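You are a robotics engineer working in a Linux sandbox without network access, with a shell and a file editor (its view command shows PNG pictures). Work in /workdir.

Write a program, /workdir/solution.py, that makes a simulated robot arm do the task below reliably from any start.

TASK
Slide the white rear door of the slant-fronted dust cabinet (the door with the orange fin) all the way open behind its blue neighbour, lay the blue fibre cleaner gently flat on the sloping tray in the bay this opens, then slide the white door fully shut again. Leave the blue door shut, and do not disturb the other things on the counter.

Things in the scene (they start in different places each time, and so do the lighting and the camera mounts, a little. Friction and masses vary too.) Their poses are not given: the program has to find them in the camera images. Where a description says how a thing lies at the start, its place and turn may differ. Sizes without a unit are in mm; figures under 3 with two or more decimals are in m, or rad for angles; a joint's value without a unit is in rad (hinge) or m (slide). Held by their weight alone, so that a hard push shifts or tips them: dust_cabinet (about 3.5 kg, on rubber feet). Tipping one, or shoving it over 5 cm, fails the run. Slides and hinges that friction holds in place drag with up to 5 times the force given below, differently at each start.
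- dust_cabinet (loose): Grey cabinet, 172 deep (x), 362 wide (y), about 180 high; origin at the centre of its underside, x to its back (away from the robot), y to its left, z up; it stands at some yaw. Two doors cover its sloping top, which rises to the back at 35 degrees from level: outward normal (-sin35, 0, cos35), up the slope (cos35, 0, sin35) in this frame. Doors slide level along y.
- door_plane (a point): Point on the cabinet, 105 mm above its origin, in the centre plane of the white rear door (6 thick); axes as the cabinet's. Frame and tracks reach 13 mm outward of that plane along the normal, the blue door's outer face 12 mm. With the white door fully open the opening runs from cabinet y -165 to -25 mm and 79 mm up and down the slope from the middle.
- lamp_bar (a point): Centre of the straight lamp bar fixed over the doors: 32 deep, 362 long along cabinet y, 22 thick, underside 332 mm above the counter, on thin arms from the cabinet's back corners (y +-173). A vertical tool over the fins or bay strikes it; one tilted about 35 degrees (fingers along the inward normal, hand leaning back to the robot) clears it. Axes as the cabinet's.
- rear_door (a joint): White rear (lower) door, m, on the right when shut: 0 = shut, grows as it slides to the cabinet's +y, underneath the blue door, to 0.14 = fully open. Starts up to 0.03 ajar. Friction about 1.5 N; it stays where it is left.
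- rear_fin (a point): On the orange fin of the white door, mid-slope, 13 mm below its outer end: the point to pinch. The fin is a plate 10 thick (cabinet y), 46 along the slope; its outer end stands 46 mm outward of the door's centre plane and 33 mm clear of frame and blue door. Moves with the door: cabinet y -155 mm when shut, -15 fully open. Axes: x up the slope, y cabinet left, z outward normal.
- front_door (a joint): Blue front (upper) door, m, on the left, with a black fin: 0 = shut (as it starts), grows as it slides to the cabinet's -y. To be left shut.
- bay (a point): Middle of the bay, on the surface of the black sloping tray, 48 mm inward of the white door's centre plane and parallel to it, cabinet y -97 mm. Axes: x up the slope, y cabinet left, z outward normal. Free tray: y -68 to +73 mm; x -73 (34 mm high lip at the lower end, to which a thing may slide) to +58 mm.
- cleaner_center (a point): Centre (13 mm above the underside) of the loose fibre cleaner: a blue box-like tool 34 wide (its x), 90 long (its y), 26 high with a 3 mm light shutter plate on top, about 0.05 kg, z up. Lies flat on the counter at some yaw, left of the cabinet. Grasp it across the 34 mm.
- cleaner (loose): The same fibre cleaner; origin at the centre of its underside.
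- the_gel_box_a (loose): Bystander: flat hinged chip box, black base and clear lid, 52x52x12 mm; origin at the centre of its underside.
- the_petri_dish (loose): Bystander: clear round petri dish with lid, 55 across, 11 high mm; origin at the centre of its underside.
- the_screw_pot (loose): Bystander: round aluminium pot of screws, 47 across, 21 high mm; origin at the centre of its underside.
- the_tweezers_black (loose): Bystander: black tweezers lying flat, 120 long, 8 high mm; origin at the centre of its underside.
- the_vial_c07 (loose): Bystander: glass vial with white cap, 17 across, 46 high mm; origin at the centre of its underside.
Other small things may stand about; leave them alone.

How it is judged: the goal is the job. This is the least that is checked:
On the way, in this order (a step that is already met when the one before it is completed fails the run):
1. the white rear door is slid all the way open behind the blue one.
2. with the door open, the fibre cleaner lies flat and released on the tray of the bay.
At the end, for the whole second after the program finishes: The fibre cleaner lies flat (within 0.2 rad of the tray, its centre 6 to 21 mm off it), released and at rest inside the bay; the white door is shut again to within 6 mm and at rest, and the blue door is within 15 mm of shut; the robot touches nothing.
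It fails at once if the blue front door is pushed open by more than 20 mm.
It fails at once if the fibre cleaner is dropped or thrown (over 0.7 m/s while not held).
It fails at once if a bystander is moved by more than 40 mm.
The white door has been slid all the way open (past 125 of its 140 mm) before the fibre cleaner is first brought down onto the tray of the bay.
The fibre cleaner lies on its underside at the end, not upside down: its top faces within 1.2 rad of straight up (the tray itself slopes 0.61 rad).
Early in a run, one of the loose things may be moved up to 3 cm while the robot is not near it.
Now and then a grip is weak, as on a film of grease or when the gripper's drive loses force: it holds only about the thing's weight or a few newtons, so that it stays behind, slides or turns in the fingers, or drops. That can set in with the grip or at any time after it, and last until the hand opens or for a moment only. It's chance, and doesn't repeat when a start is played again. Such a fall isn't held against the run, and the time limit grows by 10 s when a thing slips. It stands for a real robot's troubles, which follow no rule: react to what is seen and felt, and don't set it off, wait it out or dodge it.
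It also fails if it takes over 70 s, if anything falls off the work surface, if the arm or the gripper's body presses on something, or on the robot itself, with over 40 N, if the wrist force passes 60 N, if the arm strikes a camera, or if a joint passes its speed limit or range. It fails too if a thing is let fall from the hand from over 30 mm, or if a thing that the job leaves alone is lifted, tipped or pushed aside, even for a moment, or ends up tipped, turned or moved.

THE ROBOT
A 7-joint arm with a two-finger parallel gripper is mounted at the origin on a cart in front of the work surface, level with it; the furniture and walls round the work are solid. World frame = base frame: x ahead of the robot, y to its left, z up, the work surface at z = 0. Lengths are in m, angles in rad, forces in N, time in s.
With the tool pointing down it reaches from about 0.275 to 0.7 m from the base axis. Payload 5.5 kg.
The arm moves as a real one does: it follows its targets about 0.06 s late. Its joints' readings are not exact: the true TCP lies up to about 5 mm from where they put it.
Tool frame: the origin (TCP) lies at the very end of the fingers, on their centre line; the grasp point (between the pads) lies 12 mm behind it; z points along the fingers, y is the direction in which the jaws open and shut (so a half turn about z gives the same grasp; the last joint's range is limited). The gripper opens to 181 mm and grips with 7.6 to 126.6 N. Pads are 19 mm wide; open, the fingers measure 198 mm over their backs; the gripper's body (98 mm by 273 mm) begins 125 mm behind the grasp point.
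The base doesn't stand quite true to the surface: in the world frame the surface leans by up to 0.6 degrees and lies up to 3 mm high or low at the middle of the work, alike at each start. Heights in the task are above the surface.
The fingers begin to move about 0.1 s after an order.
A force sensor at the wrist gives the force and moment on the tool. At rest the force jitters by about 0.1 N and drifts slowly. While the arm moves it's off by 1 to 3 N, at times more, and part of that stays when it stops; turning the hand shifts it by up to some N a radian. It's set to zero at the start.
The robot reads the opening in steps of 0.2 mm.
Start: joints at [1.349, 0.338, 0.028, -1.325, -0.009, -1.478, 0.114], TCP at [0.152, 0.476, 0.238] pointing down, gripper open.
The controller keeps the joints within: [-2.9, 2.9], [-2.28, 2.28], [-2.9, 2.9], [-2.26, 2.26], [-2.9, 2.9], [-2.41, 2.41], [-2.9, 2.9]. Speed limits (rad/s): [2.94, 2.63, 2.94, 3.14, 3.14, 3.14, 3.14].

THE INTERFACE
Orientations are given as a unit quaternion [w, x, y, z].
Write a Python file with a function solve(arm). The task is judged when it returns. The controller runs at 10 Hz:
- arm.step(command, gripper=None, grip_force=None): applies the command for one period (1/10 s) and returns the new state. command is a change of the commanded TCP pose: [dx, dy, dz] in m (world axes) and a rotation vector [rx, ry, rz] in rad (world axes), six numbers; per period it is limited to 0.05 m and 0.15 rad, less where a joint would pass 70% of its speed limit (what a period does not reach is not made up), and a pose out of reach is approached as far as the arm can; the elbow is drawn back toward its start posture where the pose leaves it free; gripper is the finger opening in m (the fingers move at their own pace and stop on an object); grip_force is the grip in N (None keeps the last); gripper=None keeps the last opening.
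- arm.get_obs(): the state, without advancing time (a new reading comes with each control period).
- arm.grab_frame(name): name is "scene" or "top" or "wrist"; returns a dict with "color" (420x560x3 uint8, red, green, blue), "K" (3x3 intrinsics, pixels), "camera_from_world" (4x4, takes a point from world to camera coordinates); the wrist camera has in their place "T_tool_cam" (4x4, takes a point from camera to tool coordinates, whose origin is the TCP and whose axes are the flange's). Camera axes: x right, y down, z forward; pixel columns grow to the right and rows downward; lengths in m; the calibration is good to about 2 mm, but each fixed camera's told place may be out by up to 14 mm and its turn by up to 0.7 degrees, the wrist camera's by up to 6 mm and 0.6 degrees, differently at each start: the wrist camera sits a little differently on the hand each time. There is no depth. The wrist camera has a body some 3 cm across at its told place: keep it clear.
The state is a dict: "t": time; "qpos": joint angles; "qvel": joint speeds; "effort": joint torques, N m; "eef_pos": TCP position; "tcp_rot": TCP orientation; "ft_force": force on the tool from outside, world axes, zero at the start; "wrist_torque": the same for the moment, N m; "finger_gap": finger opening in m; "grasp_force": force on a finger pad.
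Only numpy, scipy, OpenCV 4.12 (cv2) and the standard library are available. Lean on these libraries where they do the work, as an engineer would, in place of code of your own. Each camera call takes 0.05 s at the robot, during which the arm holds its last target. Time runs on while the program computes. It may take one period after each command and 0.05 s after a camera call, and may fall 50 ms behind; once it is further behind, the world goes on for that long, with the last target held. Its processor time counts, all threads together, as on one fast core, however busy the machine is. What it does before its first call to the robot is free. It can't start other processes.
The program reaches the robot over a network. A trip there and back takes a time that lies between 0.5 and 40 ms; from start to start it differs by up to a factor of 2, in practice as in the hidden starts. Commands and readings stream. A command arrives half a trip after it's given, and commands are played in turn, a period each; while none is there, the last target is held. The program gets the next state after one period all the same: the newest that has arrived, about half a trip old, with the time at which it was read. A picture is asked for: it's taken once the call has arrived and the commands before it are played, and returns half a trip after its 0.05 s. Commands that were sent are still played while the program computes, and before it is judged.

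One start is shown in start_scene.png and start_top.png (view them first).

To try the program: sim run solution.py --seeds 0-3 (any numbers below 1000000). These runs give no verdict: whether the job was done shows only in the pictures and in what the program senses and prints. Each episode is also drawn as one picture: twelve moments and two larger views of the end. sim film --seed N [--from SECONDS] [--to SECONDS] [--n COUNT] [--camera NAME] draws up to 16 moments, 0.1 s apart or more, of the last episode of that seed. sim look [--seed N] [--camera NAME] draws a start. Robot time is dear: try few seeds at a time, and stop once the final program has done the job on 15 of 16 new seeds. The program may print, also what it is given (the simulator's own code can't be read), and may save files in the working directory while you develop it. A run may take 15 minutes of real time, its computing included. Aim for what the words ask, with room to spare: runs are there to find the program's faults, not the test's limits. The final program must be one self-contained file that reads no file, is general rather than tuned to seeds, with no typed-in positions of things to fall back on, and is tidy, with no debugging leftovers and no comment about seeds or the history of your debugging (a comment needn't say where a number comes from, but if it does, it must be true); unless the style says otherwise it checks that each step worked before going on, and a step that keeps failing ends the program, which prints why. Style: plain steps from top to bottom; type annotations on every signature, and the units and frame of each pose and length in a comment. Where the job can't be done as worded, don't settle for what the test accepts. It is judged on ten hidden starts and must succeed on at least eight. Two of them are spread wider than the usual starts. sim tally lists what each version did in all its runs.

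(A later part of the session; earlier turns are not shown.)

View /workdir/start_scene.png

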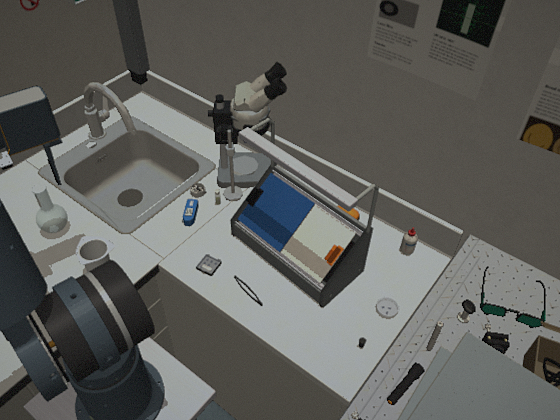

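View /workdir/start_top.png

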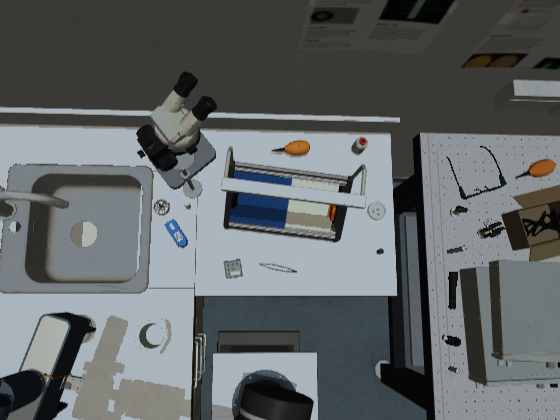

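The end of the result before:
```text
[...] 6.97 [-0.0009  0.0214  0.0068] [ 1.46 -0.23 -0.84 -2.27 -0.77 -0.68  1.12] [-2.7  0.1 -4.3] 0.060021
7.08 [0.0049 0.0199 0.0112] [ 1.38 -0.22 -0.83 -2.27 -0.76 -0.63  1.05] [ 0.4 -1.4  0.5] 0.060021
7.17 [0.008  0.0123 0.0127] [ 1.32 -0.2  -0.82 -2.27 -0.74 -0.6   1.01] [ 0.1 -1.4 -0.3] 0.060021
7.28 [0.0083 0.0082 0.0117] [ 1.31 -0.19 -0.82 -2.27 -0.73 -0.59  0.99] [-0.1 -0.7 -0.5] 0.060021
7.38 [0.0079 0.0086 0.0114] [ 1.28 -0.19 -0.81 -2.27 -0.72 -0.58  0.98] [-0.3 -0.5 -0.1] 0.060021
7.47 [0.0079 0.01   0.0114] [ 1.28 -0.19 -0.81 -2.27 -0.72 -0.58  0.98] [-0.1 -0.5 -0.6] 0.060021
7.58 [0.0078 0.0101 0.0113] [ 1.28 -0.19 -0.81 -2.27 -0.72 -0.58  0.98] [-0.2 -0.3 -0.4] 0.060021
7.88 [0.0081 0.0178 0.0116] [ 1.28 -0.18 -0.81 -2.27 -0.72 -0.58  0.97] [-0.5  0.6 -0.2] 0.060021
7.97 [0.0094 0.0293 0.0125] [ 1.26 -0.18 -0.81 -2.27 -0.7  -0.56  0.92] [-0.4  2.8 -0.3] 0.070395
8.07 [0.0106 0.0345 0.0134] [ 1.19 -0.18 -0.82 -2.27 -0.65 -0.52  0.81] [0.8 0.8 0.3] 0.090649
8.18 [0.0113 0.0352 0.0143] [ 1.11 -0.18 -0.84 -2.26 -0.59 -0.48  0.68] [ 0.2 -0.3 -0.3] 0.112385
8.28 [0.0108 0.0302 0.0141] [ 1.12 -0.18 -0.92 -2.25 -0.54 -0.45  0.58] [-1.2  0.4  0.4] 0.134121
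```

```bash
cd /workdir; cat > dev/model.py <<'E'
import pickle,numpy as np
from scipy.spatial.transform import Rotation as R
np.set_printoptions(precision=3,suppress=True,linewidth=170)
SG=[1,1,1,-1,1,-1,1];OFF=np.array([[0,.0998,0],[0,0,.4307],[0,-.089,0],[0,0,.3528],[0,-.0638,0],[0,0,.228],[0,0,.228]])
Q0=np.array([1.349, 0.338, 0.028, -1.325, -0.009, -1.478, 0.114]);LIM=np.array([2.9,2.28,2.9,2.26,2.9,2.41,2.9])
def fk(q):
    r=np.eye(3);p=np.array([0,0,.32153]);ax=[];ps=[]
    for i in range(7):
        a=np.array([0,0,1.] if i%2==0 else [0,1.,0])*SG[i];ax.append(r@a);ps.append(p)
        c,s=np.cos(q[i]*SG[i]),np.sin(q[i]*SG[i])
        r=r@(np.array([[c,-s,0],[s,c,0],[0,0,1]]) if i%2==0 else np.array([[c,0,s],[0,1,0],[-s,0,c]]));p=p+r@OFF[i]
    ax=np.array(ax);J=np.vstack([np.cross(ax,p-np.array(ps)).T,ax.T])
    return p,r@np.diag([-1,-1,1]),J
def ik(q,p,r,k,it=3,W=np.ones(7)):
    q=q.copy()
    for j in range(it):
        pp,rr,J=fk(q);e=np.r_[p-pp,R.from_matrix(r@rr.T).as_rotvec()];Ji=np.linalg.pinv(J)
        q+=Ji@e+(k*(np.eye(7)-Ji@J)@(W*(Q0-q)) if j==0 else 0)
    return q
if __name__=='__main__':
    log,fr=pickle.load(open('data/ex.pkl','rb'))
    Q=np.array([o['qpos'] for c,o in log])
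    for k in (0,.02,.05,.1,.2,.4):
        q=Q[0];E=[]
        for i in range(60):
            p,r,_=fk(Q[i]);q=ik(q,p,r,k);E.append(np.abs(q-Q[i]).max())
        print(k,np.max(E),np.mean(E))
    for i in range(1,len(Q),2):
        J=fk(Q[i])[2];n=np.linalg.svd(J)[2][-1];n*=np.sign(n[0]);print(round(log[i][1]['t'],1),Q[i],round(n@(Q0-Q[i]),3),round(n@(Q[i]-Q[i-1]),3))
E
python3 dev/model.py
```

```text
0 0.5195778433961309 0.16879478188426691
0.02 0.43719978168164864 0.15765808407647297
0.05 0.35957199013995367 0.14731496411690365
0.1 0.3092457172158209 0.13738808731962787
0.2 0.30170600163680356 0.1264593034027495
0.4 0.2899199888073107 0.11562670789170303
0.2 [ 1.347  0.339  0.027 -1.326 -0.009 -1.478  0.115] 0.0 -0.0
0.4 [ 1.323  0.328 -0.    -1.346 -0.001 -1.468  0.128] -0.0 -0.0
0.6 [ 1.281  0.313 -0.039 -1.374  0.012 -1.454  0.147] 0.003 -0.002
0.8 [ 1.224  0.306 -0.083 -1.396  0.025 -1.44   0.168] 0.009 -0.003
1.0 [ 1.153  0.305 -0.126 -1.407  0.038 -1.429  0.187] 0.017 -0.005
1.2 [ 1.073  0.311 -0.163 -1.407  0.051 -1.422  0.206] 0.028 -0.007
1.4 [ 0.992  0.332 -0.189 -1.397  0.062 -1.42   0.223] 0.04 -0.008
1.6 [ 0.92   0.354 -0.202 -1.376  0.071 -1.42   0.24 ] 0.053 -0.009
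1.8 [ 0.869  0.372 -0.204 -1.355  0.074 -1.42   0.255] 0.065 -0.007
2.0 [ 0.848  0.378 -0.196 -1.348  0.074 -1.42   0.262] 0.078 -0.009
2.2 [ 0.842  0.378 -0.177 -1.348  0.068 -1.421  0.267] 0.1 -0.01
2.6 [ 0.833  0.37  -0.165 -1.352  0.06  -1.422  0.274] 0.122 -0.011
2.8 [ 0.82   0.374 -0.162 -1.366  0.059 -1.401  0.319] 0.144 -0.012
3.0 [ 0.802  0.405 -0.167 -1.385  0.065 -1.353  0.408] 0.165 -0.01
3.2 [ 0.78   0.449 -0.184 -1.402  0.08  -1.296  0.521] 0.18 -0.01
3.4 [ 0.756  0.497 -0.198 -1.414  0.097 -1.24   0.636] 0.198 -0.011
3.6 [ 0.734  0.538 -0.205 -1.419  0.109 -1.197  0.732] 0.221 -0.011
3.8 [ 0.718  0.56  -0.205 -1.422  0.114 -1.173  0.788] 0.241 -0.008
4.0 [ 0.708  0.561 -0.196 -1.427  0.114 -1.168  0.801] 0.258 -0.009
4.2 [ 0.7    0.558 -0.179 -1.432  0.103 -1.166  0.808] 0.284 -0.011
4.6 [ 0.713  0.525 -0.174 -1.471  0.079 -1.143  0.81 ] 0.316 -0.013
4.8 [ 0.823  0.389 -0.212 -1.61   0.006 -1.071  0.816] 0.337 -0.004
5.0 [ 0.983  0.215 -0.26  -1.765 -0.117 -1.011  0.868] 0.287 0.006
5.2 [ 1.094  0.087 -0.272 -1.864 -0.223 -0.995  0.932] 0.182 0.004
5.4 [ 1.102  0.076 -0.272 -1.875 -0.238 -0.995  0.943] 0.172 -0.001
5.6 [ 1.096  0.083 -0.268 -1.875 -0.239 -0.995  0.943] 0.185 -0.004
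6.0 [ 1.093  0.076 -0.265 -1.887 -0.251 -0.981  0.945] 0.186 -0.005
6.2 [ 1.093  0.027 -0.288 -1.964 -0.301 -0.927  0.952] 0.141 -0.002
6.4 [ 1.085 -0.044 -0.33  -2.072 -0.384 -0.843  0.964] 0.049 -0.001
6.6 [ 1.063 -0.119 -0.387 -2.187 -0.493 -0.742  0.974] -0.088 0.005
6.8 [ 1.144 -0.173 -0.54  -2.266 -0.634 -0.665  1.031] -0.391 0.143
7.0 [ 1.457 -0.225 -0.836 -2.266 -0.77  -0.683  1.118] -0.935 0.147
7.2 [ 1.325 -0.199 -0.824 -2.266 -0.745 -0.598  1.012] -0.84 -0.077
7.4 [ 1.285 -0.186 -0.81  -2.266 -0.722 -0.58   0.979] -0.797 -0.031
7.6 [ 1.283 -0.185 -0.806 -2.266 -0.72  -0.58   0.977] -0.792 -0.0
8.0 [ 1.263 -0.184 -0.814 -2.266 -0.699 -0.562  0.918] -0.782 -0.044
8.2 [ 1.115 -0.182 -0.838 -2.264 -0.59  -0.482  0.685] -0.69 -0.134
8.4 [ 1.157 -0.174 -1.024 -2.242 -0.504 -0.429  0.497] -0.628 -0.069
8.6 [ 1.213 -0.172 -1.122 -2.23  -0.47  -0.412  0.429] -0.457 -0.023
8.8 [ 1.211 -0.161 -1.12  -2.226 -0.446 -0.407  0.406] -0.443 -0.017
9.2 [ 1.212 -0.152 -1.126 -2.221 -0.425 -0.403  0.383] -0.41 -0.017
9.4 [ 1.305 -0.181 -1.262 -2.19  -0.44  -0.421  0.342] 0.095 0.029
9.6 [ 1.367 -0.294 -1.393 -2.126 -0.503 -0.489  0.272] -0.118 -0.001
9.8 [ 1.38  -0.381 -1.452 -2.065 -0.537 -0.546  0.209] -0.193 -0.004
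10.0 [ 1.381 -0.392 -1.457 -2.057 -0.549 -0.558  0.202] -0.202 -0.003
10.2 [ 1.381 -0.392 -1.454 -2.057 -0.556 -0.562  0.205] -0.199 -0.005
10.6 [ 1.49  -0.395 -1.513 -2.057 -0.625 -0.544  0.308] -0.272 -0.005
10.8 [ 1.677 -0.404 -1.635 -2.058 -0.742 -0.524  0.453] -0.519 -0.006
11.0 [ 1.649 -0.424 -1.602 -2.061 -0.767 -0.535  0.47 ] -0.44 -0.029
11.4 [ 1.629 -0.443 -1.578 -2.059 -0.773 -0.571  0.465] -0.398 -0.018
11.6 [ 1.579 -0.493 -1.463 -1.942 -0.598 -0.798  0.321] -0.23 -0.009
11.8 [ 1.575 -0.532 -1.42  -1.86  -0.525 -0.941  0.276] -0.188 -0.01
12.0 [ 1.575 -0.535 -1.414 -1.86  -0.526 -0.947  0.279] -0.176 -0.006
```

```bash
cd /workdir; cat > dev/m4.py <<'E'
from model import *
log,fr=pickle.load(open('data/ex.pkl','rb'))
Q=np.array([o['qpos'] for c,o in log]);t=np.array([o['t'] for c,o in log])
A=[];b=[]
for i in range(1,len(Q)):
    if t[i]-t[i-1]>.13 or Q[i,3]<-2.2 or Q[i-1,3]<-2.2: continue
    q=(Q[i]+Q[i-1])/2;J=fk(q)[2];n=np.linalg.svd(J)[2][-1];n*=np.sign(n[0])
    A.append(n*(Q0-q));b.append(n@(Q[i]-Q[i-1]))
A=np.array(A);b=np.array(b);x=np.linalg.lstsq(A,b,rcond=None)[0];print(x,np.std(A@x-b),np.std(b))
for a,bb in list(zip(A,b))[::4]:print(a,round(bb,4))
E
python3 dev/m4.py
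```

```text
[-0.021 -0.118 -0.025  0.001  0.347  0.433 -0.031] 0.004047949547315369 0.006364086483467699
[ 0.001 -0.    -0.     0.     0.    -0.     0.   ] -0.0002
[ 0.029  0.004 -0.042  0.009 -0.004  0.     0.006] -0.002
[ 0.092  0.007 -0.106  0.016 -0.011  0.001  0.014] -0.0049
[ 0.169  0.003 -0.155  0.015 -0.019  0.001  0.023] -0.008
[ 0.222 -0.007 -0.169  0.007 -0.025  0.002  0.033] -0.0076
[ 0.238 -0.009 -0.152  0.005 -0.024  0.002  0.036] -0.0097
[ 0.253 -0.01  -0.138  0.009 -0.021  0.002  0.054] -0.0133
[ 0.253 -0.029 -0.152  0.017 -0.034  0.008  0.121] -0.01
[ 0.251 -0.049 -0.158  0.02  -0.05   0.016  0.197] -0.0108
[ 0.258 -0.052 -0.148  0.022 -0.051  0.018  0.217] -0.0122
[ 0.258 -0.021 -0.155  0.051 -0.014  0.011  0.206] -0.0062
[ 0.175  0.045 -0.21   0.087  0.031 -0.012  0.092] 0.0011
[ 0.165  0.048 -0.207  0.089  0.03  -0.012  0.069] -0.0043
[ 0.179  0.054 -0.222  0.095  0.019 -0.009  0.005] -0.0029
[ 0.005  0.178 -0.442  0.06   0.293 -0.182  0.111] 0.0079
[-0.008  0.265 -0.615  0.03   0.322 -0.233  0.041] -0.0058
[-0.025  0.274 -0.658  0.022  0.347 -0.256  0.065] -0.0098
[-0.105  0.288 -0.819 -0.008  0.394 -0.32   0.112] -0.0293
[-0.047  0.357 -0.711  0.019  0.301 -0.205  0.073] -0.0152
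[-0.039  0.379 -0.701  0.022  0.276 -0.171  0.066] -0.0104
```

```bash
cd /workdir; python3 - <<'E'
import pickle,numpy as np,cv2
log,fr=pickle.load(open('data/ex.pkl','rb'))
z=lambda i,y0,y1,x0,x1,k:cv2.resize(fr[i][1]['wrist']['color'][y0:y1,x0:x1,::-1],None,fx=k,fy=k,interpolation=cv2.INTER_CUBIC)
a=np.hstack([z(1,120,240,180,280,6),z(2,120,240,180,280,6),z(3,175,295,10,110,6)])
b=np.hstack([z(3,120,220,420,520,6),z(5,120,220,180,280,6),z(6,150,250,190,290,6)])
cv2.imwrite('pics/X.png',np.vstack([a,b]))
im=fr[3][1]['wrist']['color'];h=cv2.cvtColor(im,cv2.COLOR_RGB2HSV)
for p in [(130,270),(175,270),(350,270),(170,465),(190,475),(270,150),(250,195),(170,197)]:print(p,im[p],h[p])
E
```

View /workdir/pics/X.png

```text
(130, 270) [ 28  77 154] [108 209 154]
(175, 270) [13 34 66] [108 205  66]
(350, 270) [46 58 66] [102  77  66]
(170, 465) [99 38  0] [ 12 255  99]
(190, 475) [238 100   0] [ 13 255 238]
(270, 150) [47 58 65] [102  71  65]
(250, 195) [5 5 8] [120  96   8]
(170, 197) [11 11 12] [120  21  12]
```

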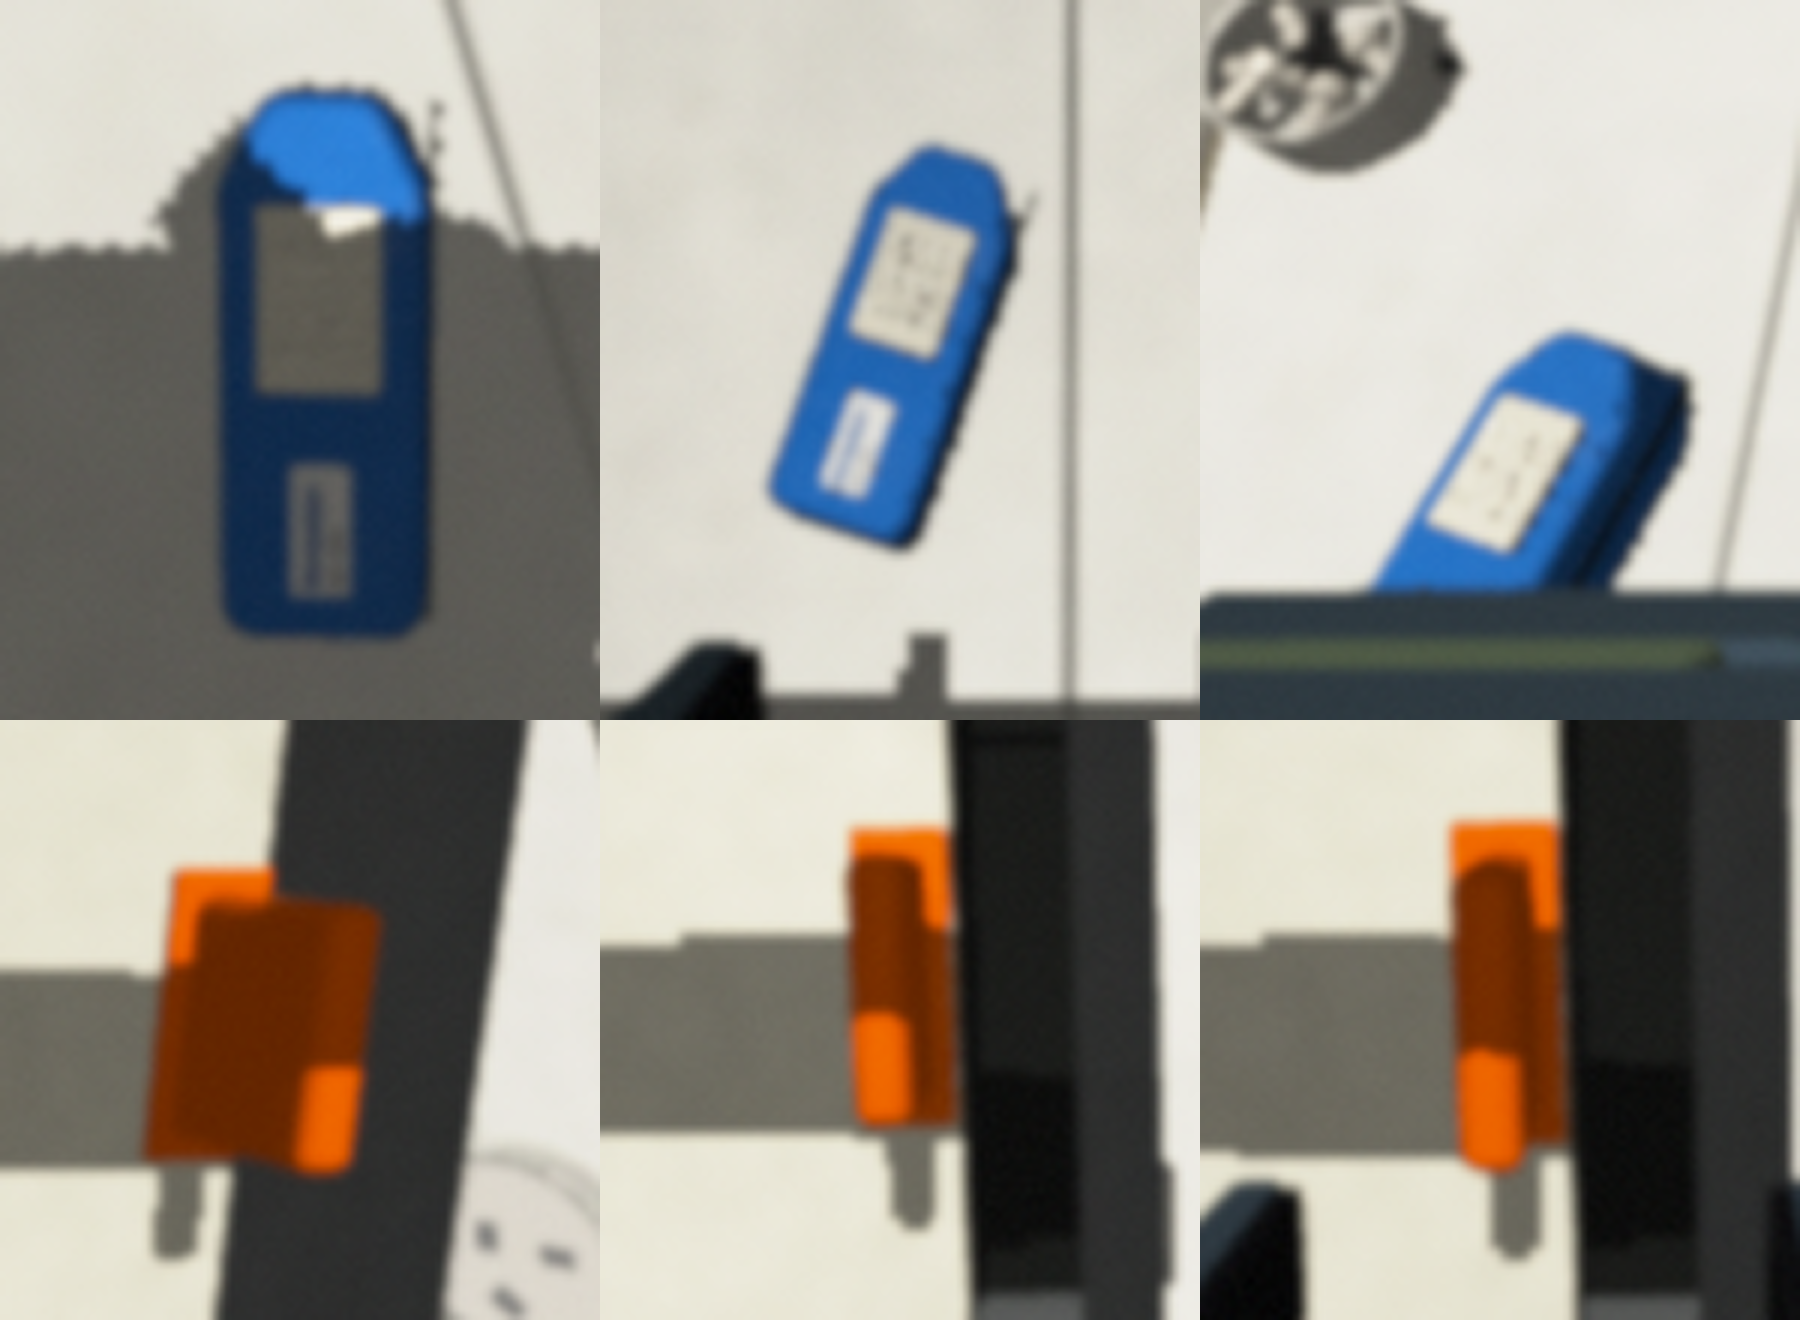

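```bash
cd /workdir; cat > dev/vis.py <<'E'
from __future__ import annotations

import itertools
from collections.abc import Callable, Iterable
from dataclasses import dataclass
from typing import Any

import cv2
import numpy as np
from scipy.ndimage import map_coordinates
from scipy.optimize import least_squares
from scipy.spatial.transform import Rotation

Array = np.ndarray
Span = tuple[float, float]


def pose(xyz: Iterable[float] = (0, 0, 0), rotvec: Iterable[float] = (0, 0, 0)) -> Array:
    """4x4 pose from a position (m) and a rotation vector (rad), both in the parent frame."""
    result = np.eye(4)
    result[:3, :3] = cv2.Rodrigues(np.array(rotvec, float))[0]
    result[:3, 3] = xyz
    return result


def apply(transform: Array, points: Array) -> Array:
    """Points (m) taken from the transform's child frame to its parent frame."""
    return points @ transform[:3, :3].T + transform[:3, 3]


def box(x: Span, y: Span, z: Span) -> Array:
    """Corners of a box, in the unit and frame of its spans."""
    return np.array(list(itertools.product(x, y, z)), float)


@dataclass
class Colour:
    mask: Array
    strength: Array


@dataclass
class View:
    rgb: Array
    intrinsics: Array
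    from_world: Array
    clear: Array

    def project(self, points: Array) -> Array:
        rays = apply(self.from_world, points) @ self.intrinsics.T
        return rays[:, :2] / rays[:, 2:]

    def on_plane(self, pixels: Array, plane: Array) -> Array:
        camera = np.linalg.inv(self.from_world @ plane)
        rays = np.c_[pixels, np.ones(len(pixels))] @ np.linalg.inv(self.intrinsics).T @ camera[:3, :3].T
        return camera[:3, 3] - rays * camera[2, 3] / rays[:, 2:]


def blue(view: View) -> Colour:
    hsv = cv2.cvtColor(cv2.GaussianBlur(view.rgb, (3, 3), 0.7), cv2.COLOR_RGB2HSV)
    mask = cv2.inRange(hsv, (100, 120, 25), (120, 255, 255)) > 0
    return Colour(mask & view.clear, view.rgb[..., 2].astype(np.float32) - view.rgb[..., 0])


def orange(view: View) -> Colour:
    hsv = cv2.cvtColor(cv2.GaussianBlur(view.rgb, (3, 3), 0.7), cv2.COLOR_RGB2HSV)
    mask = cv2.inRange(hsv, (4, 140, 30), (22, 255, 255)) > 0
    return Colour(mask & view.clear, view.rgb[..., 0].astype(np.float32) - view.rgb[..., 2])


def dark(view: View) -> Colour:
    grey = cv2.cvtColor(view.rgb, cv2.COLOR_RGB2GRAY).astype(np.float32)
    return Colour(grey < 0.36 * np.percentile(grey, 75), -grey)


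@dataclass
class Match:
    weights: Array
    normals: Array
    pixels: Array
    expected: int


def match_outline(view: View, colour: Colour, solids: list[Array], reach: int) -> Match:
    corners = view.project(np.vstack(solids)).astype(np.float32)
    firsts = np.cumsum([0] + [len(solid) for solid in solids])
    hulls = [a + cv2.convexHull(corners[a:b], returnPoints=False)[:, 0] for a, b in zip(firsts, firsts[1:])]
    unit = np.eye(len(corners))
    weights, normals = [], []
    for hull in hulls:
        others = [corners[other] for other in hulls if other is not hull]
        for a, b in zip(hull, np.roll(hull, -1)):
            edge = corners[b] - corners[a]
            length = float(np.hypot(*edge))
            count = min(int(length / 3), 24)
            for share in (np.arange(count) + 1.0) / (count + 1):
                spot = (corners[a] + share * edge).tolist()
                if all(cv2.pointPolygonTest(other, spot, False) < 0 for other in others):
                    weights.append((1 - share) * unit[a] + share * unit[b])
                    normals.append([edge[1] / length, -edge[0] / length])
    weights, normals = np.reshape(weights, (-1, len(corners))), np.reshape(normals, (-1, 2))
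    spots = view.project(weights @ np.vstack(solids))
    offsets = np.arange(-reach - 3, reach + 3.1, 0.5)
    scan = (spots[:, None] + offsets[:, None] * normals[:, None]).T[::-1]
    inside = map_coordinates(colour.mask, scan, order=0).T
    clear = map_coordinates(view.clear, scan, order=0).T
    strength = map_coordinates(colour.strength, scan, order=1).T
    middles = offsets[:-1] + 0.25
    leaving = inside[:, :-1] & ~inside[:, 1:] & clear[:, 1:] & (abs(middles) <= reach)
    border = middles[np.where(leaving, abs(middles), np.inf).argmin(axis=1)]
    fall = np.maximum(-np.diff(strength), 0) ** 2 * (abs(middles - border[:, None]) <= 2.5)
    found = leaving.any(axis=1) & (fall.sum(axis=1) > 0)
    shift = fall[found] @ middles / fall[found].sum(axis=1)
    return Match(weights[found], normals[found], spots[found] + shift[:, None] * normals[found],
                 int(clear[:, len(offsets) // 2].sum()))


def fit_outlines(parts, shapes, spread, reaches):
    """parts: list of (view, colour); shapes(x) -> list of list of solids"""
    spread = np.array(spread, float)
    scaled = np.zeros(len(spread))
    for reach in reaches:
        matches = [match_outline(v, c, s, reach) for (v, c), s in zip(parts, shapes(scaled * spread))]

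        def misses(trial: Array) -> list[Array]:
            return [((v.project(m.weights @ np.vstack(s)) - m.pixels) * m.normals).sum(axis=1)
                    for (v, _), m, s in zip(parts, matches, shapes(trial * spread))]

        def residuals(trial: Array) -> Array:
            return np.r_[np.arcsinh(np.concatenate(misses(trial)) * 4 / reach), trial]

        scaled = least_squares(residuals, scaled, method="lm", max_nfev=12 * (len(spread) + 1), ftol=1e-3).x
    shares = [float((abs(miss) < 1.5).sum() / max(m.expected, 8)) for miss, m in zip(misses(scaled), matches)]
    fit_outlines.last=(matches,misses(scaled))
    return scaled * spread, shares
E
cat > dev/cal.py <<'E'
import pickle,glob,time
from vis import *
np.set_printoptions(precision=4,suppress=True,linewidth=170)
def draw(view,solids,k=3,crop=None,m=None):
    im=cv2.resize(view.rgb[...,::-1],None,fx=k,fy=k,interpolation=cv2.INTER_CUBIC)
    for s in solids:
        h=cv2.convexHull((((view.project(s)+.5)*k-.5)*16).astype(np.int32));cv2.polylines(im,[h],True,(0,255,0),1,cv2.LINE_AA,4)
    if m is not None:
        for p in m.pixels: cv2.circle(im,tuple(((p+.5)*k).astype(int).tolist()),1,(0,0,255),-1)
    return im if crop is None else im[crop[0]*k:crop[1]*k,crop[2]*k:crop[3]*k]
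def pads(gap,w=.009,t=.007,w2=.009,L=.035):
    return [np.vstack([box((-w,w),(s*gap/2,)*2,(-L,0)),box((-w2,w2),(s*(gap/2+t),)*2,(-L,0))]) for s in(1,-1)]
if __name__=='__main__':
    D=[pickle.load(open(f,'rb')) for f in sorted(glob.glob('data/s*.pkl'))]
    V=[View(d['wrist']['color'],d['wrist']['K'],np.linalg.inv(d['wrist']['T_tool_cam']),np.ones((420,560),bool)) for d in D]
    parts=[(v,dark(v)) for v in V];g=.1808
    def sh(x): return [[apply(pose(x[3+6*i:6+6*i],x[6+6*i:9+6*i]),p) for p in pads(g,.009+x[0],.007+x[1],.009+x[2])] for i in range(len(V))]
    x,s=fit_outlines(parts,sh,[.003]*3+[.003,.003,.003,.005,.005,.005]*len(V),(10,6,3,3))
    print(x[:3],s);print(x[3:].reshape(-1,6),x[3:].reshape(-1,6).mean(0))
    L=[draw(v,ss,3,(210,300,40,440),m) for v,ss,m in zip(V,sh(x),fit_outlines.last[0])]
    cv2.imwrite('pics/X.png',np.vstack(L[:5]))
E
time python3 dev/cal.py
```

View /workdir/pics/X.png

```text
[-0.001 -0.001  0.003] [0.6883116883116883, 0.6883116883116883, 0.7012987012987013, 0.7012987012987013, 0.6891891891891891, 0.6891891891891891, 0.7051282051282052, 0.6883116883116883]
[[-0.0032 -0.0054 -0.002  -0.0001 -0.     -0.0033]
 [-0.0047  0.0001 -0.0002 -0.0036  0.0004  0.0042]
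 [-0.0005 -0.0015 -0.0042 -0.0002 -0.0003 -0.0023]
 [-0.004  -0.0002 -0.0031  0.0017 -0.     -0.0052]
 [ 0.0006 -0.0012  0.003  -0.     -0.0002 -0.0054]
 [ 0.0039  0.0003  0.0007 -0.0024  0.0003  0.0038]
 [-0.0013  0.0004 -0.0057  0.0002 -0.0001 -0.0033]
 [-0.0015 -0.0024 -0.0028 -0.0006 -0.0007 -0.0044]] [-0.0013 -0.0012 -0.0018 -0.0006 -0.0001 -0.002 ]

real	0m1.126s
user	0m1.594s
sys	0m0.115s
```

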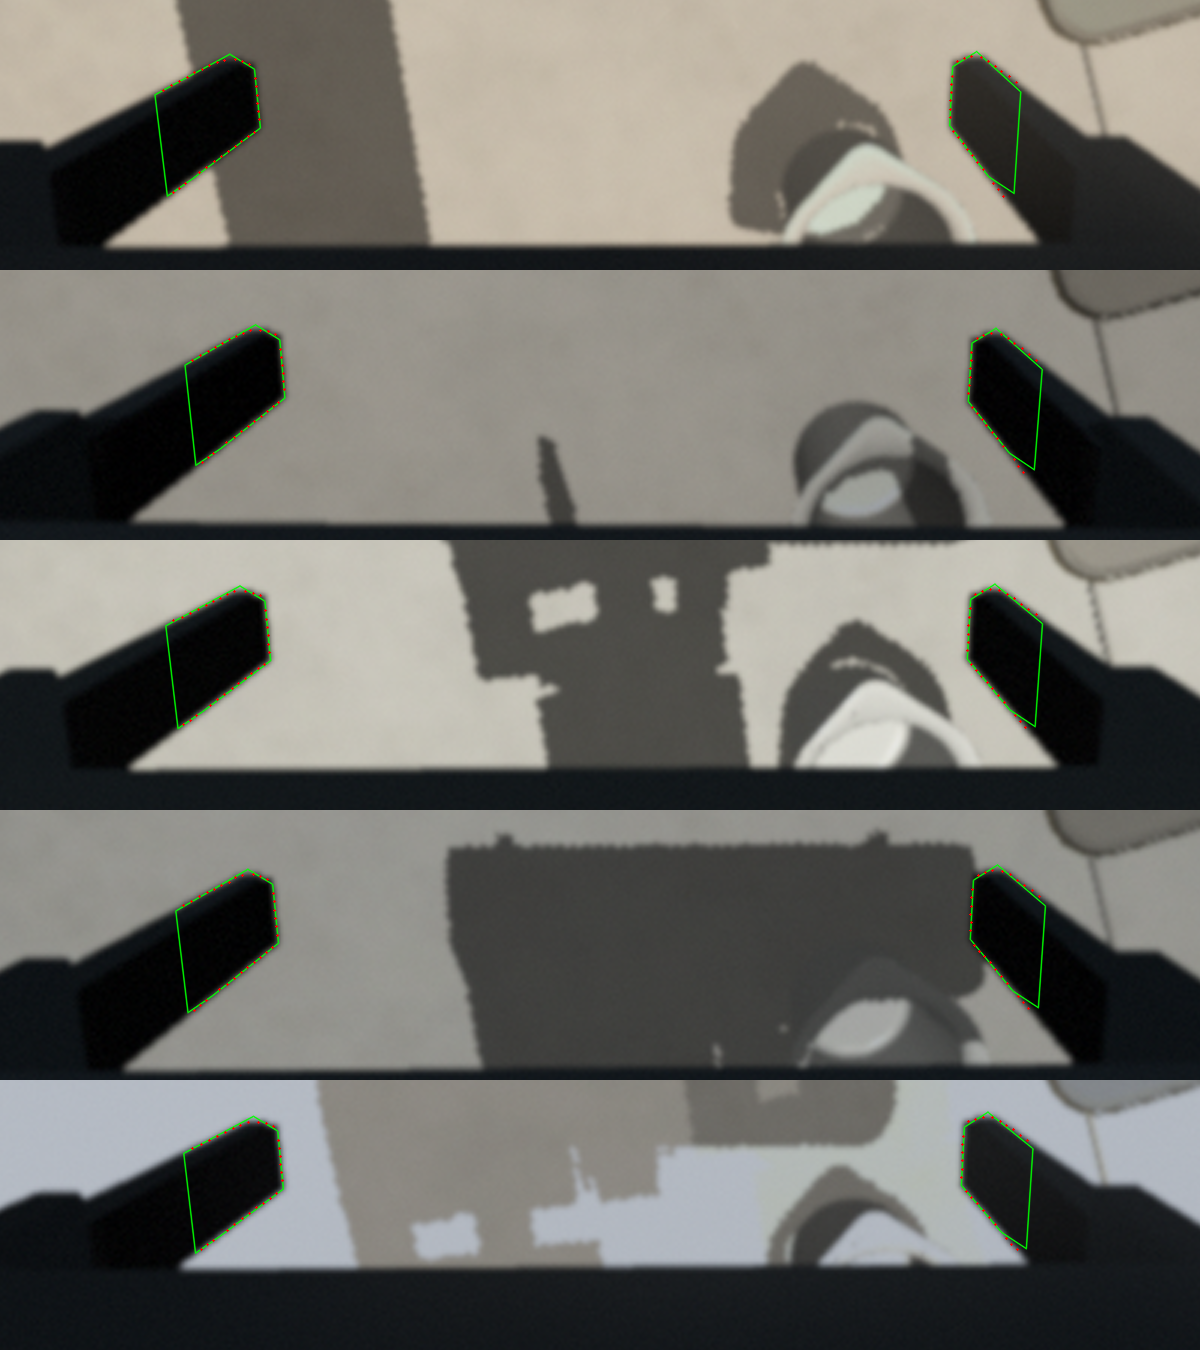

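```bash
cd /workdir; cat > dev/cal2.py <<'E'
from cal import *
D=[pickle.load(open(f,'rb')) for f in sorted(glob.glob('data/s*.pkl'))]
log,fr=pickle.load(open('data/ex.pkl','rb'))
items=[(d['wrist'],d['obs']['finger_gap'],i) for i,d in enumerate(D)]+[(fr[i][1]['wrist'],fr[i][0]['finger_gap'],2) for i in (0,1,2,7)]
V=[View(w['color'],w['K'],np.linalg.inv(w['T_tool_cam']),np.ones((420,560),bool)) for w,_,_ in items]
for v in V: v.clear[280:]=False
def fing(g,x):
    w,t,w2,t2,e=np.array([.009,.007,.009,.007,0])+x
    return [np.vstack([box((-w,w),(s*(g/2+e),s*(g/2+t)),(0,0)),box((-w2,w2),(s*(g/2+e),s*(g/2+t2)),(-.05,-.05))]) for s in (1,-1)]
def sh(x): return [[apply(pose(x[5+6*i:8+6*i],x[8+6*i:11+6*i]),p) for p in fing(g,x[:5])] for _,g,i in items]
x,s=fit_outlines([(v,dark(v)) for v in V],sh,[.003]*5+[.003,.003,.003,.005,.005,.005]*8,(10,6,3,3))
print(x[:5]+[.009,.007,.009,.007,0],np.round(s,2));M=x[5:].reshape(-1,6);print(M,M.mean(0))
L=[draw(v,ss,3,(210,300,40,440),m) for v,ss,m in zip(V,sh(x),fit_outlines.last[0])]
cv2.imwrite('pics/X.png',np.vstack(L[7:]))
mount=np.linalg.inv(pose(M[2,:3],M[2,3:]))@D[2]['wrist']['T_tool_cam']
def tcp(o):
    return pose(o['eef_pos'],Rotation.from_quat(o['tcp_rot'],scalar_first=True).as_rotvec())
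def wv(i):
    o,f=fr[i];w=f['wrist'];c=np.ones((420,560),bool);c[225:]=False
    return View(w['color'],w['K'],np.linalg.inv(tcp(o)@mount),c)
t=np.radians(35);DOOR=pose((0,0,.105),(0,-t,0))
V=[wv(i) for i in (3,4,5,6,7)]
for v in V: v.clear[225:280]=cv2.erode((v.rgb.max(2)>40).astype('u1')|blue(View(v.rgb,0,0,np.ones((420,560),bool))).mask,np.ones((5,5)))[225:280]>0
def sh(x):
    T=pose((.562,-.1,0))@pose(x[:3],x[3:6])@DOOR;out=[]
    d=box((-.079-x[7],.079+x[8]),(-.005+x[9],.165),(.006,.012))
    y=-.155+.015+x[6]
    f=[box((-.023,.023),(y-.005,y+.005),(.003,.046+x[12])),box((-.027-x[10],.027+x[10]),(y-.009-x[11],y+.009+x[11]),(.003,.006))]
    for v in V: out+=[[apply(T,d)],[apply(T,a) for a in f]]
    return out
parts=[p for v in V for p in((v,blue(v)),(v,orange(v)))]
x,s=fit_outlines(parts,sh,[.02,.02,.01,.01,.01,.1,.02,.005,.005,.005,.003,.003,.003],(20,10,5,3,3))
print(x,np.round(s,2))
S=sh(x);L=[draw(v,S[2*i]+S[2*i+1],2,(40,290,0,500)) for i,v in enumerate(V)]
cv2.imwrite('pics/Y.png',np.vstack([np.hstack(L[:2]),np.hstack(L[2:4])]))
V=[wv(i) for i in (0,1,2)]
def sh(x):
    T=pose((.499,.247,0),(0,0,-.3))@pose(x[:3],x[3:6])
    b=np.vstack([box((-.045-x[6],.029+x[7]),(-.017-x[8],.017+x[8]),(.002,.024)),box((.045+x[6],)*2,(-.008-x[9],.008+x[9]),(.002,.024))])
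    return [[apply(T,b)]]*3
x,s=fit_outlines([(v,blue(v)) for v in V],sh,[.02,.02,.01,.01,.01,.2,.003,.003,.003,.003],(12,6,3,3));print(x,s)
E
python3 dev/cal2.py
```

View /workdir/pics/Y.png

```text
[ 0.0091  0.008   0.0089  0.0112 -0.0001] [0.72 0.77 0.72 0.77 0.73 0.72 0.71 0.72 0.72 0.68 0.67 0.56]
[[-0.0019 -0.0053 -0.0022  0.0015  0.0017 -0.0023]
 [-0.0035  0.0001 -0.0002 -0.0036  0.0021  0.0049]
 [ 0.0008 -0.0014 -0.0045  0.0029  0.0039 -0.0009]
 [-0.0028 -0.0002 -0.0032  0.0038  0.001  -0.0044]
 [ 0.0018 -0.0012  0.0029  0.0011  0.0004 -0.0052]
 [ 0.0052  0.0003  0.0005 -0.002   0.0013  0.0046]
 [-0.0001  0.0004 -0.0058  0.0018  0.0008 -0.0022]
 [-0.0003 -0.0024 -0.003  -0.0003  0.0001 -0.0038]] [-0.0001 -0.0012 -0.0019  0.0007  0.0014 -0.0012]
[ 0.0116  0.0051 -0.0015  0.0072  0.0053  0.0227  0.0082  0.0023  0.0026  0.0025  0.0003 -0.0002 -0.004 ] [0.88 0.98 0.91 0.98 1.   1.   0.7  0.98 0.92 0.98]
[ 0.004   0.0087  0.0041 -0.0095  0.001  -0.0239 -0.0008  0.0004 -0.0012 -0.0006] [0.9821428571428571, 0.9841269841269841, 0.05555555555555555]
```

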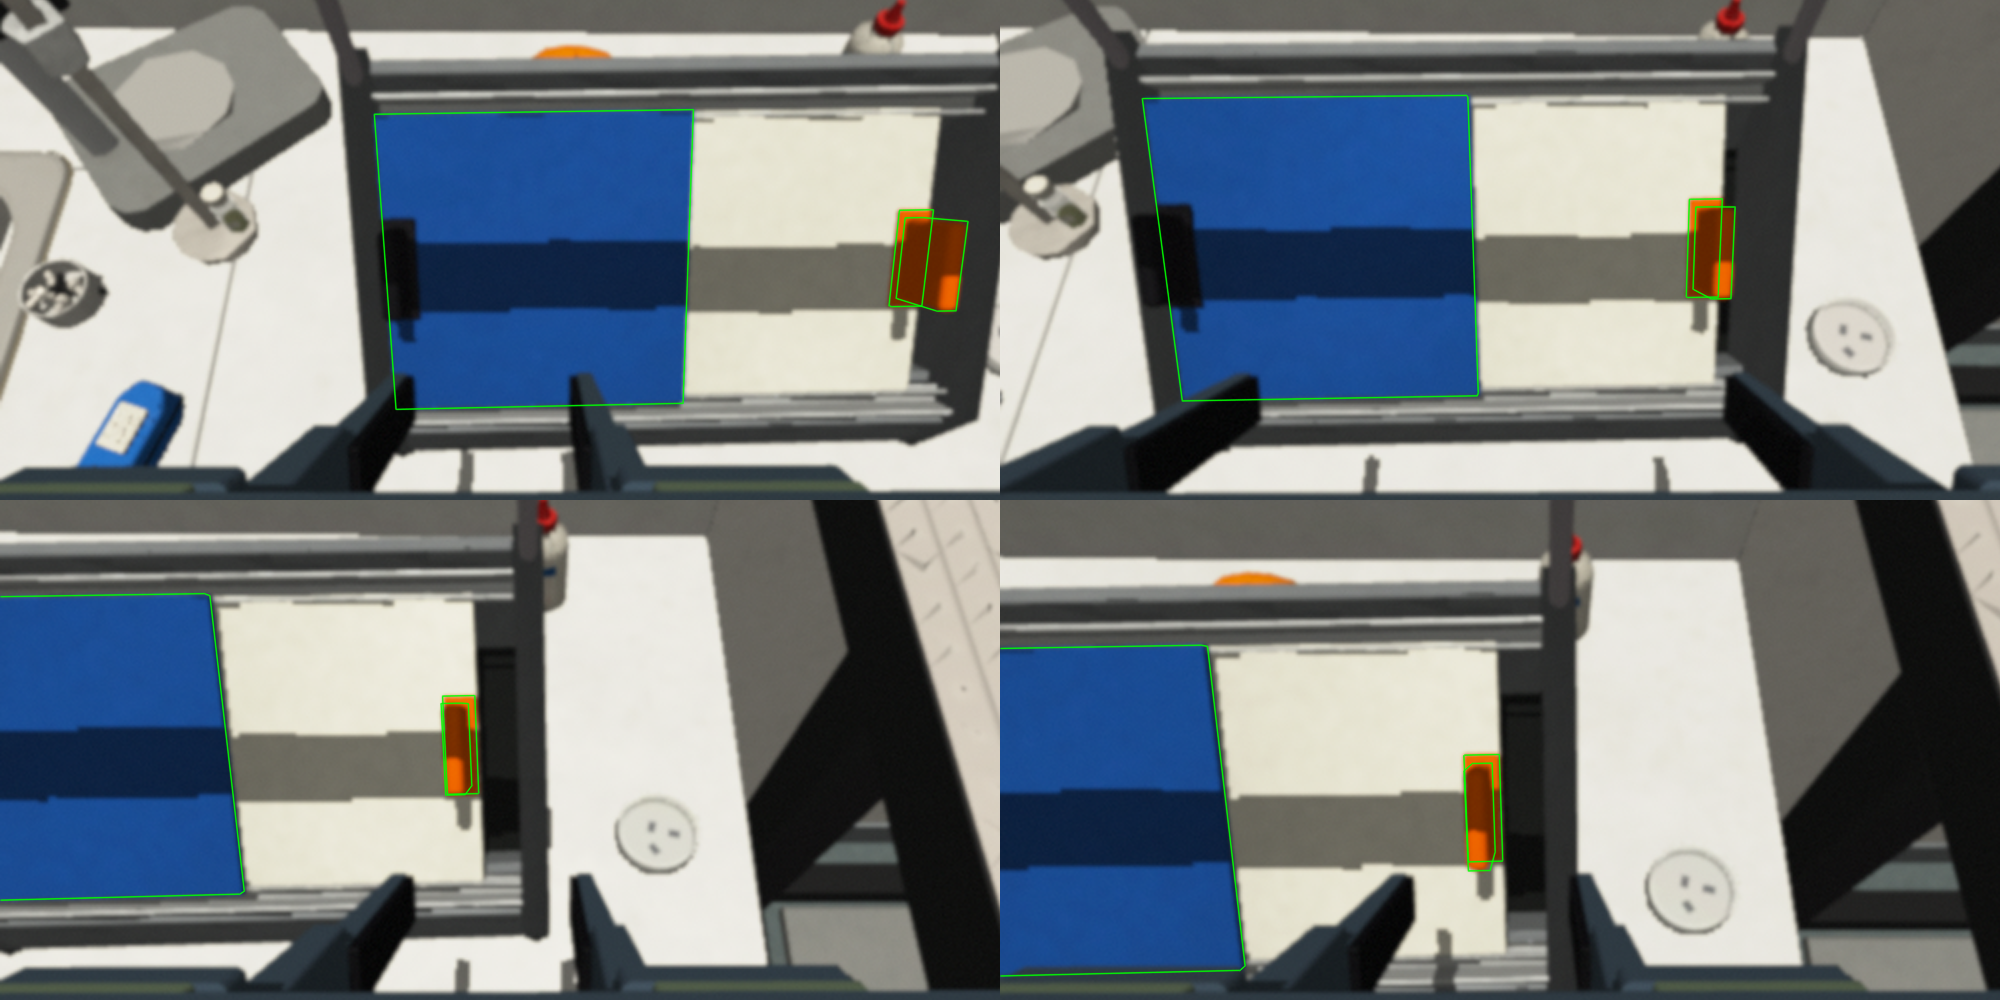

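```bash
cd /workdir; cat >> dev/cal2.py <<'E'
for i in range(8):
    c=fr[i][1]['top'];v=View(c['color'],c['K'],c['camera_from_world'],np.ones((420,560),bool))
    n,l,s,ce=cv2.connectedComponentsWithStats(blue(v).mask.astype('u1'))
    print(fr[i][0]['t'],[(int(s[k,4]),v.on_plane(ce[k:k+1],pose((0,0,.02)))[0,:2].round(4)) for k in range(1,n) if s[k,4]>60])
cv2.imwrite('pics/X.png',np.hstack([draw(v,ss,4,(110,240,170,300)) for v,ss in zip(V,sh(x))]))
E
python3 dev/cal2.py | tail -8
```

View /workdir/pics/X.png

```text
2.2917 [(607, array([ 0.65  , -0.0294])), (1292, array([ 0.5445, -0.0322]))]
4.1833 [(607, array([ 0.65  , -0.0295])), (1292, array([ 0.5445, -0.0323]))]
5.5833 [(608, array([ 0.65  , -0.0296])), (1294, array([ 0.5444, -0.0321])), (180, array([0.4801, 0.2462]))]
7.575 [(608, array([ 0.65  , -0.0295])), (1293, array([ 0.5445, -0.0321])), (180, array([0.4801, 0.2462]))]
8.875 [(608, array([ 0.65  , -0.0295])), (1293, array([ 0.5445, -0.0321])), (179, array([0.48  , 0.2462]))]
10.175 [(608, array([ 0.65  , -0.0295])), (1291, array([ 0.5445, -0.0323])), (180, array([0.4801, 0.2462]))]
11.0667 [(608, array([ 0.65  , -0.0295])), (1292, array([ 0.5445, -0.0322])), (179, array([0.48  , 0.2462]))]
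12.0667 [(608, array([ 0.65  , -0.0295])), (1293, array([ 0.5445, -0.0321])), (180, array([0.4801, 0.2462]))]
```

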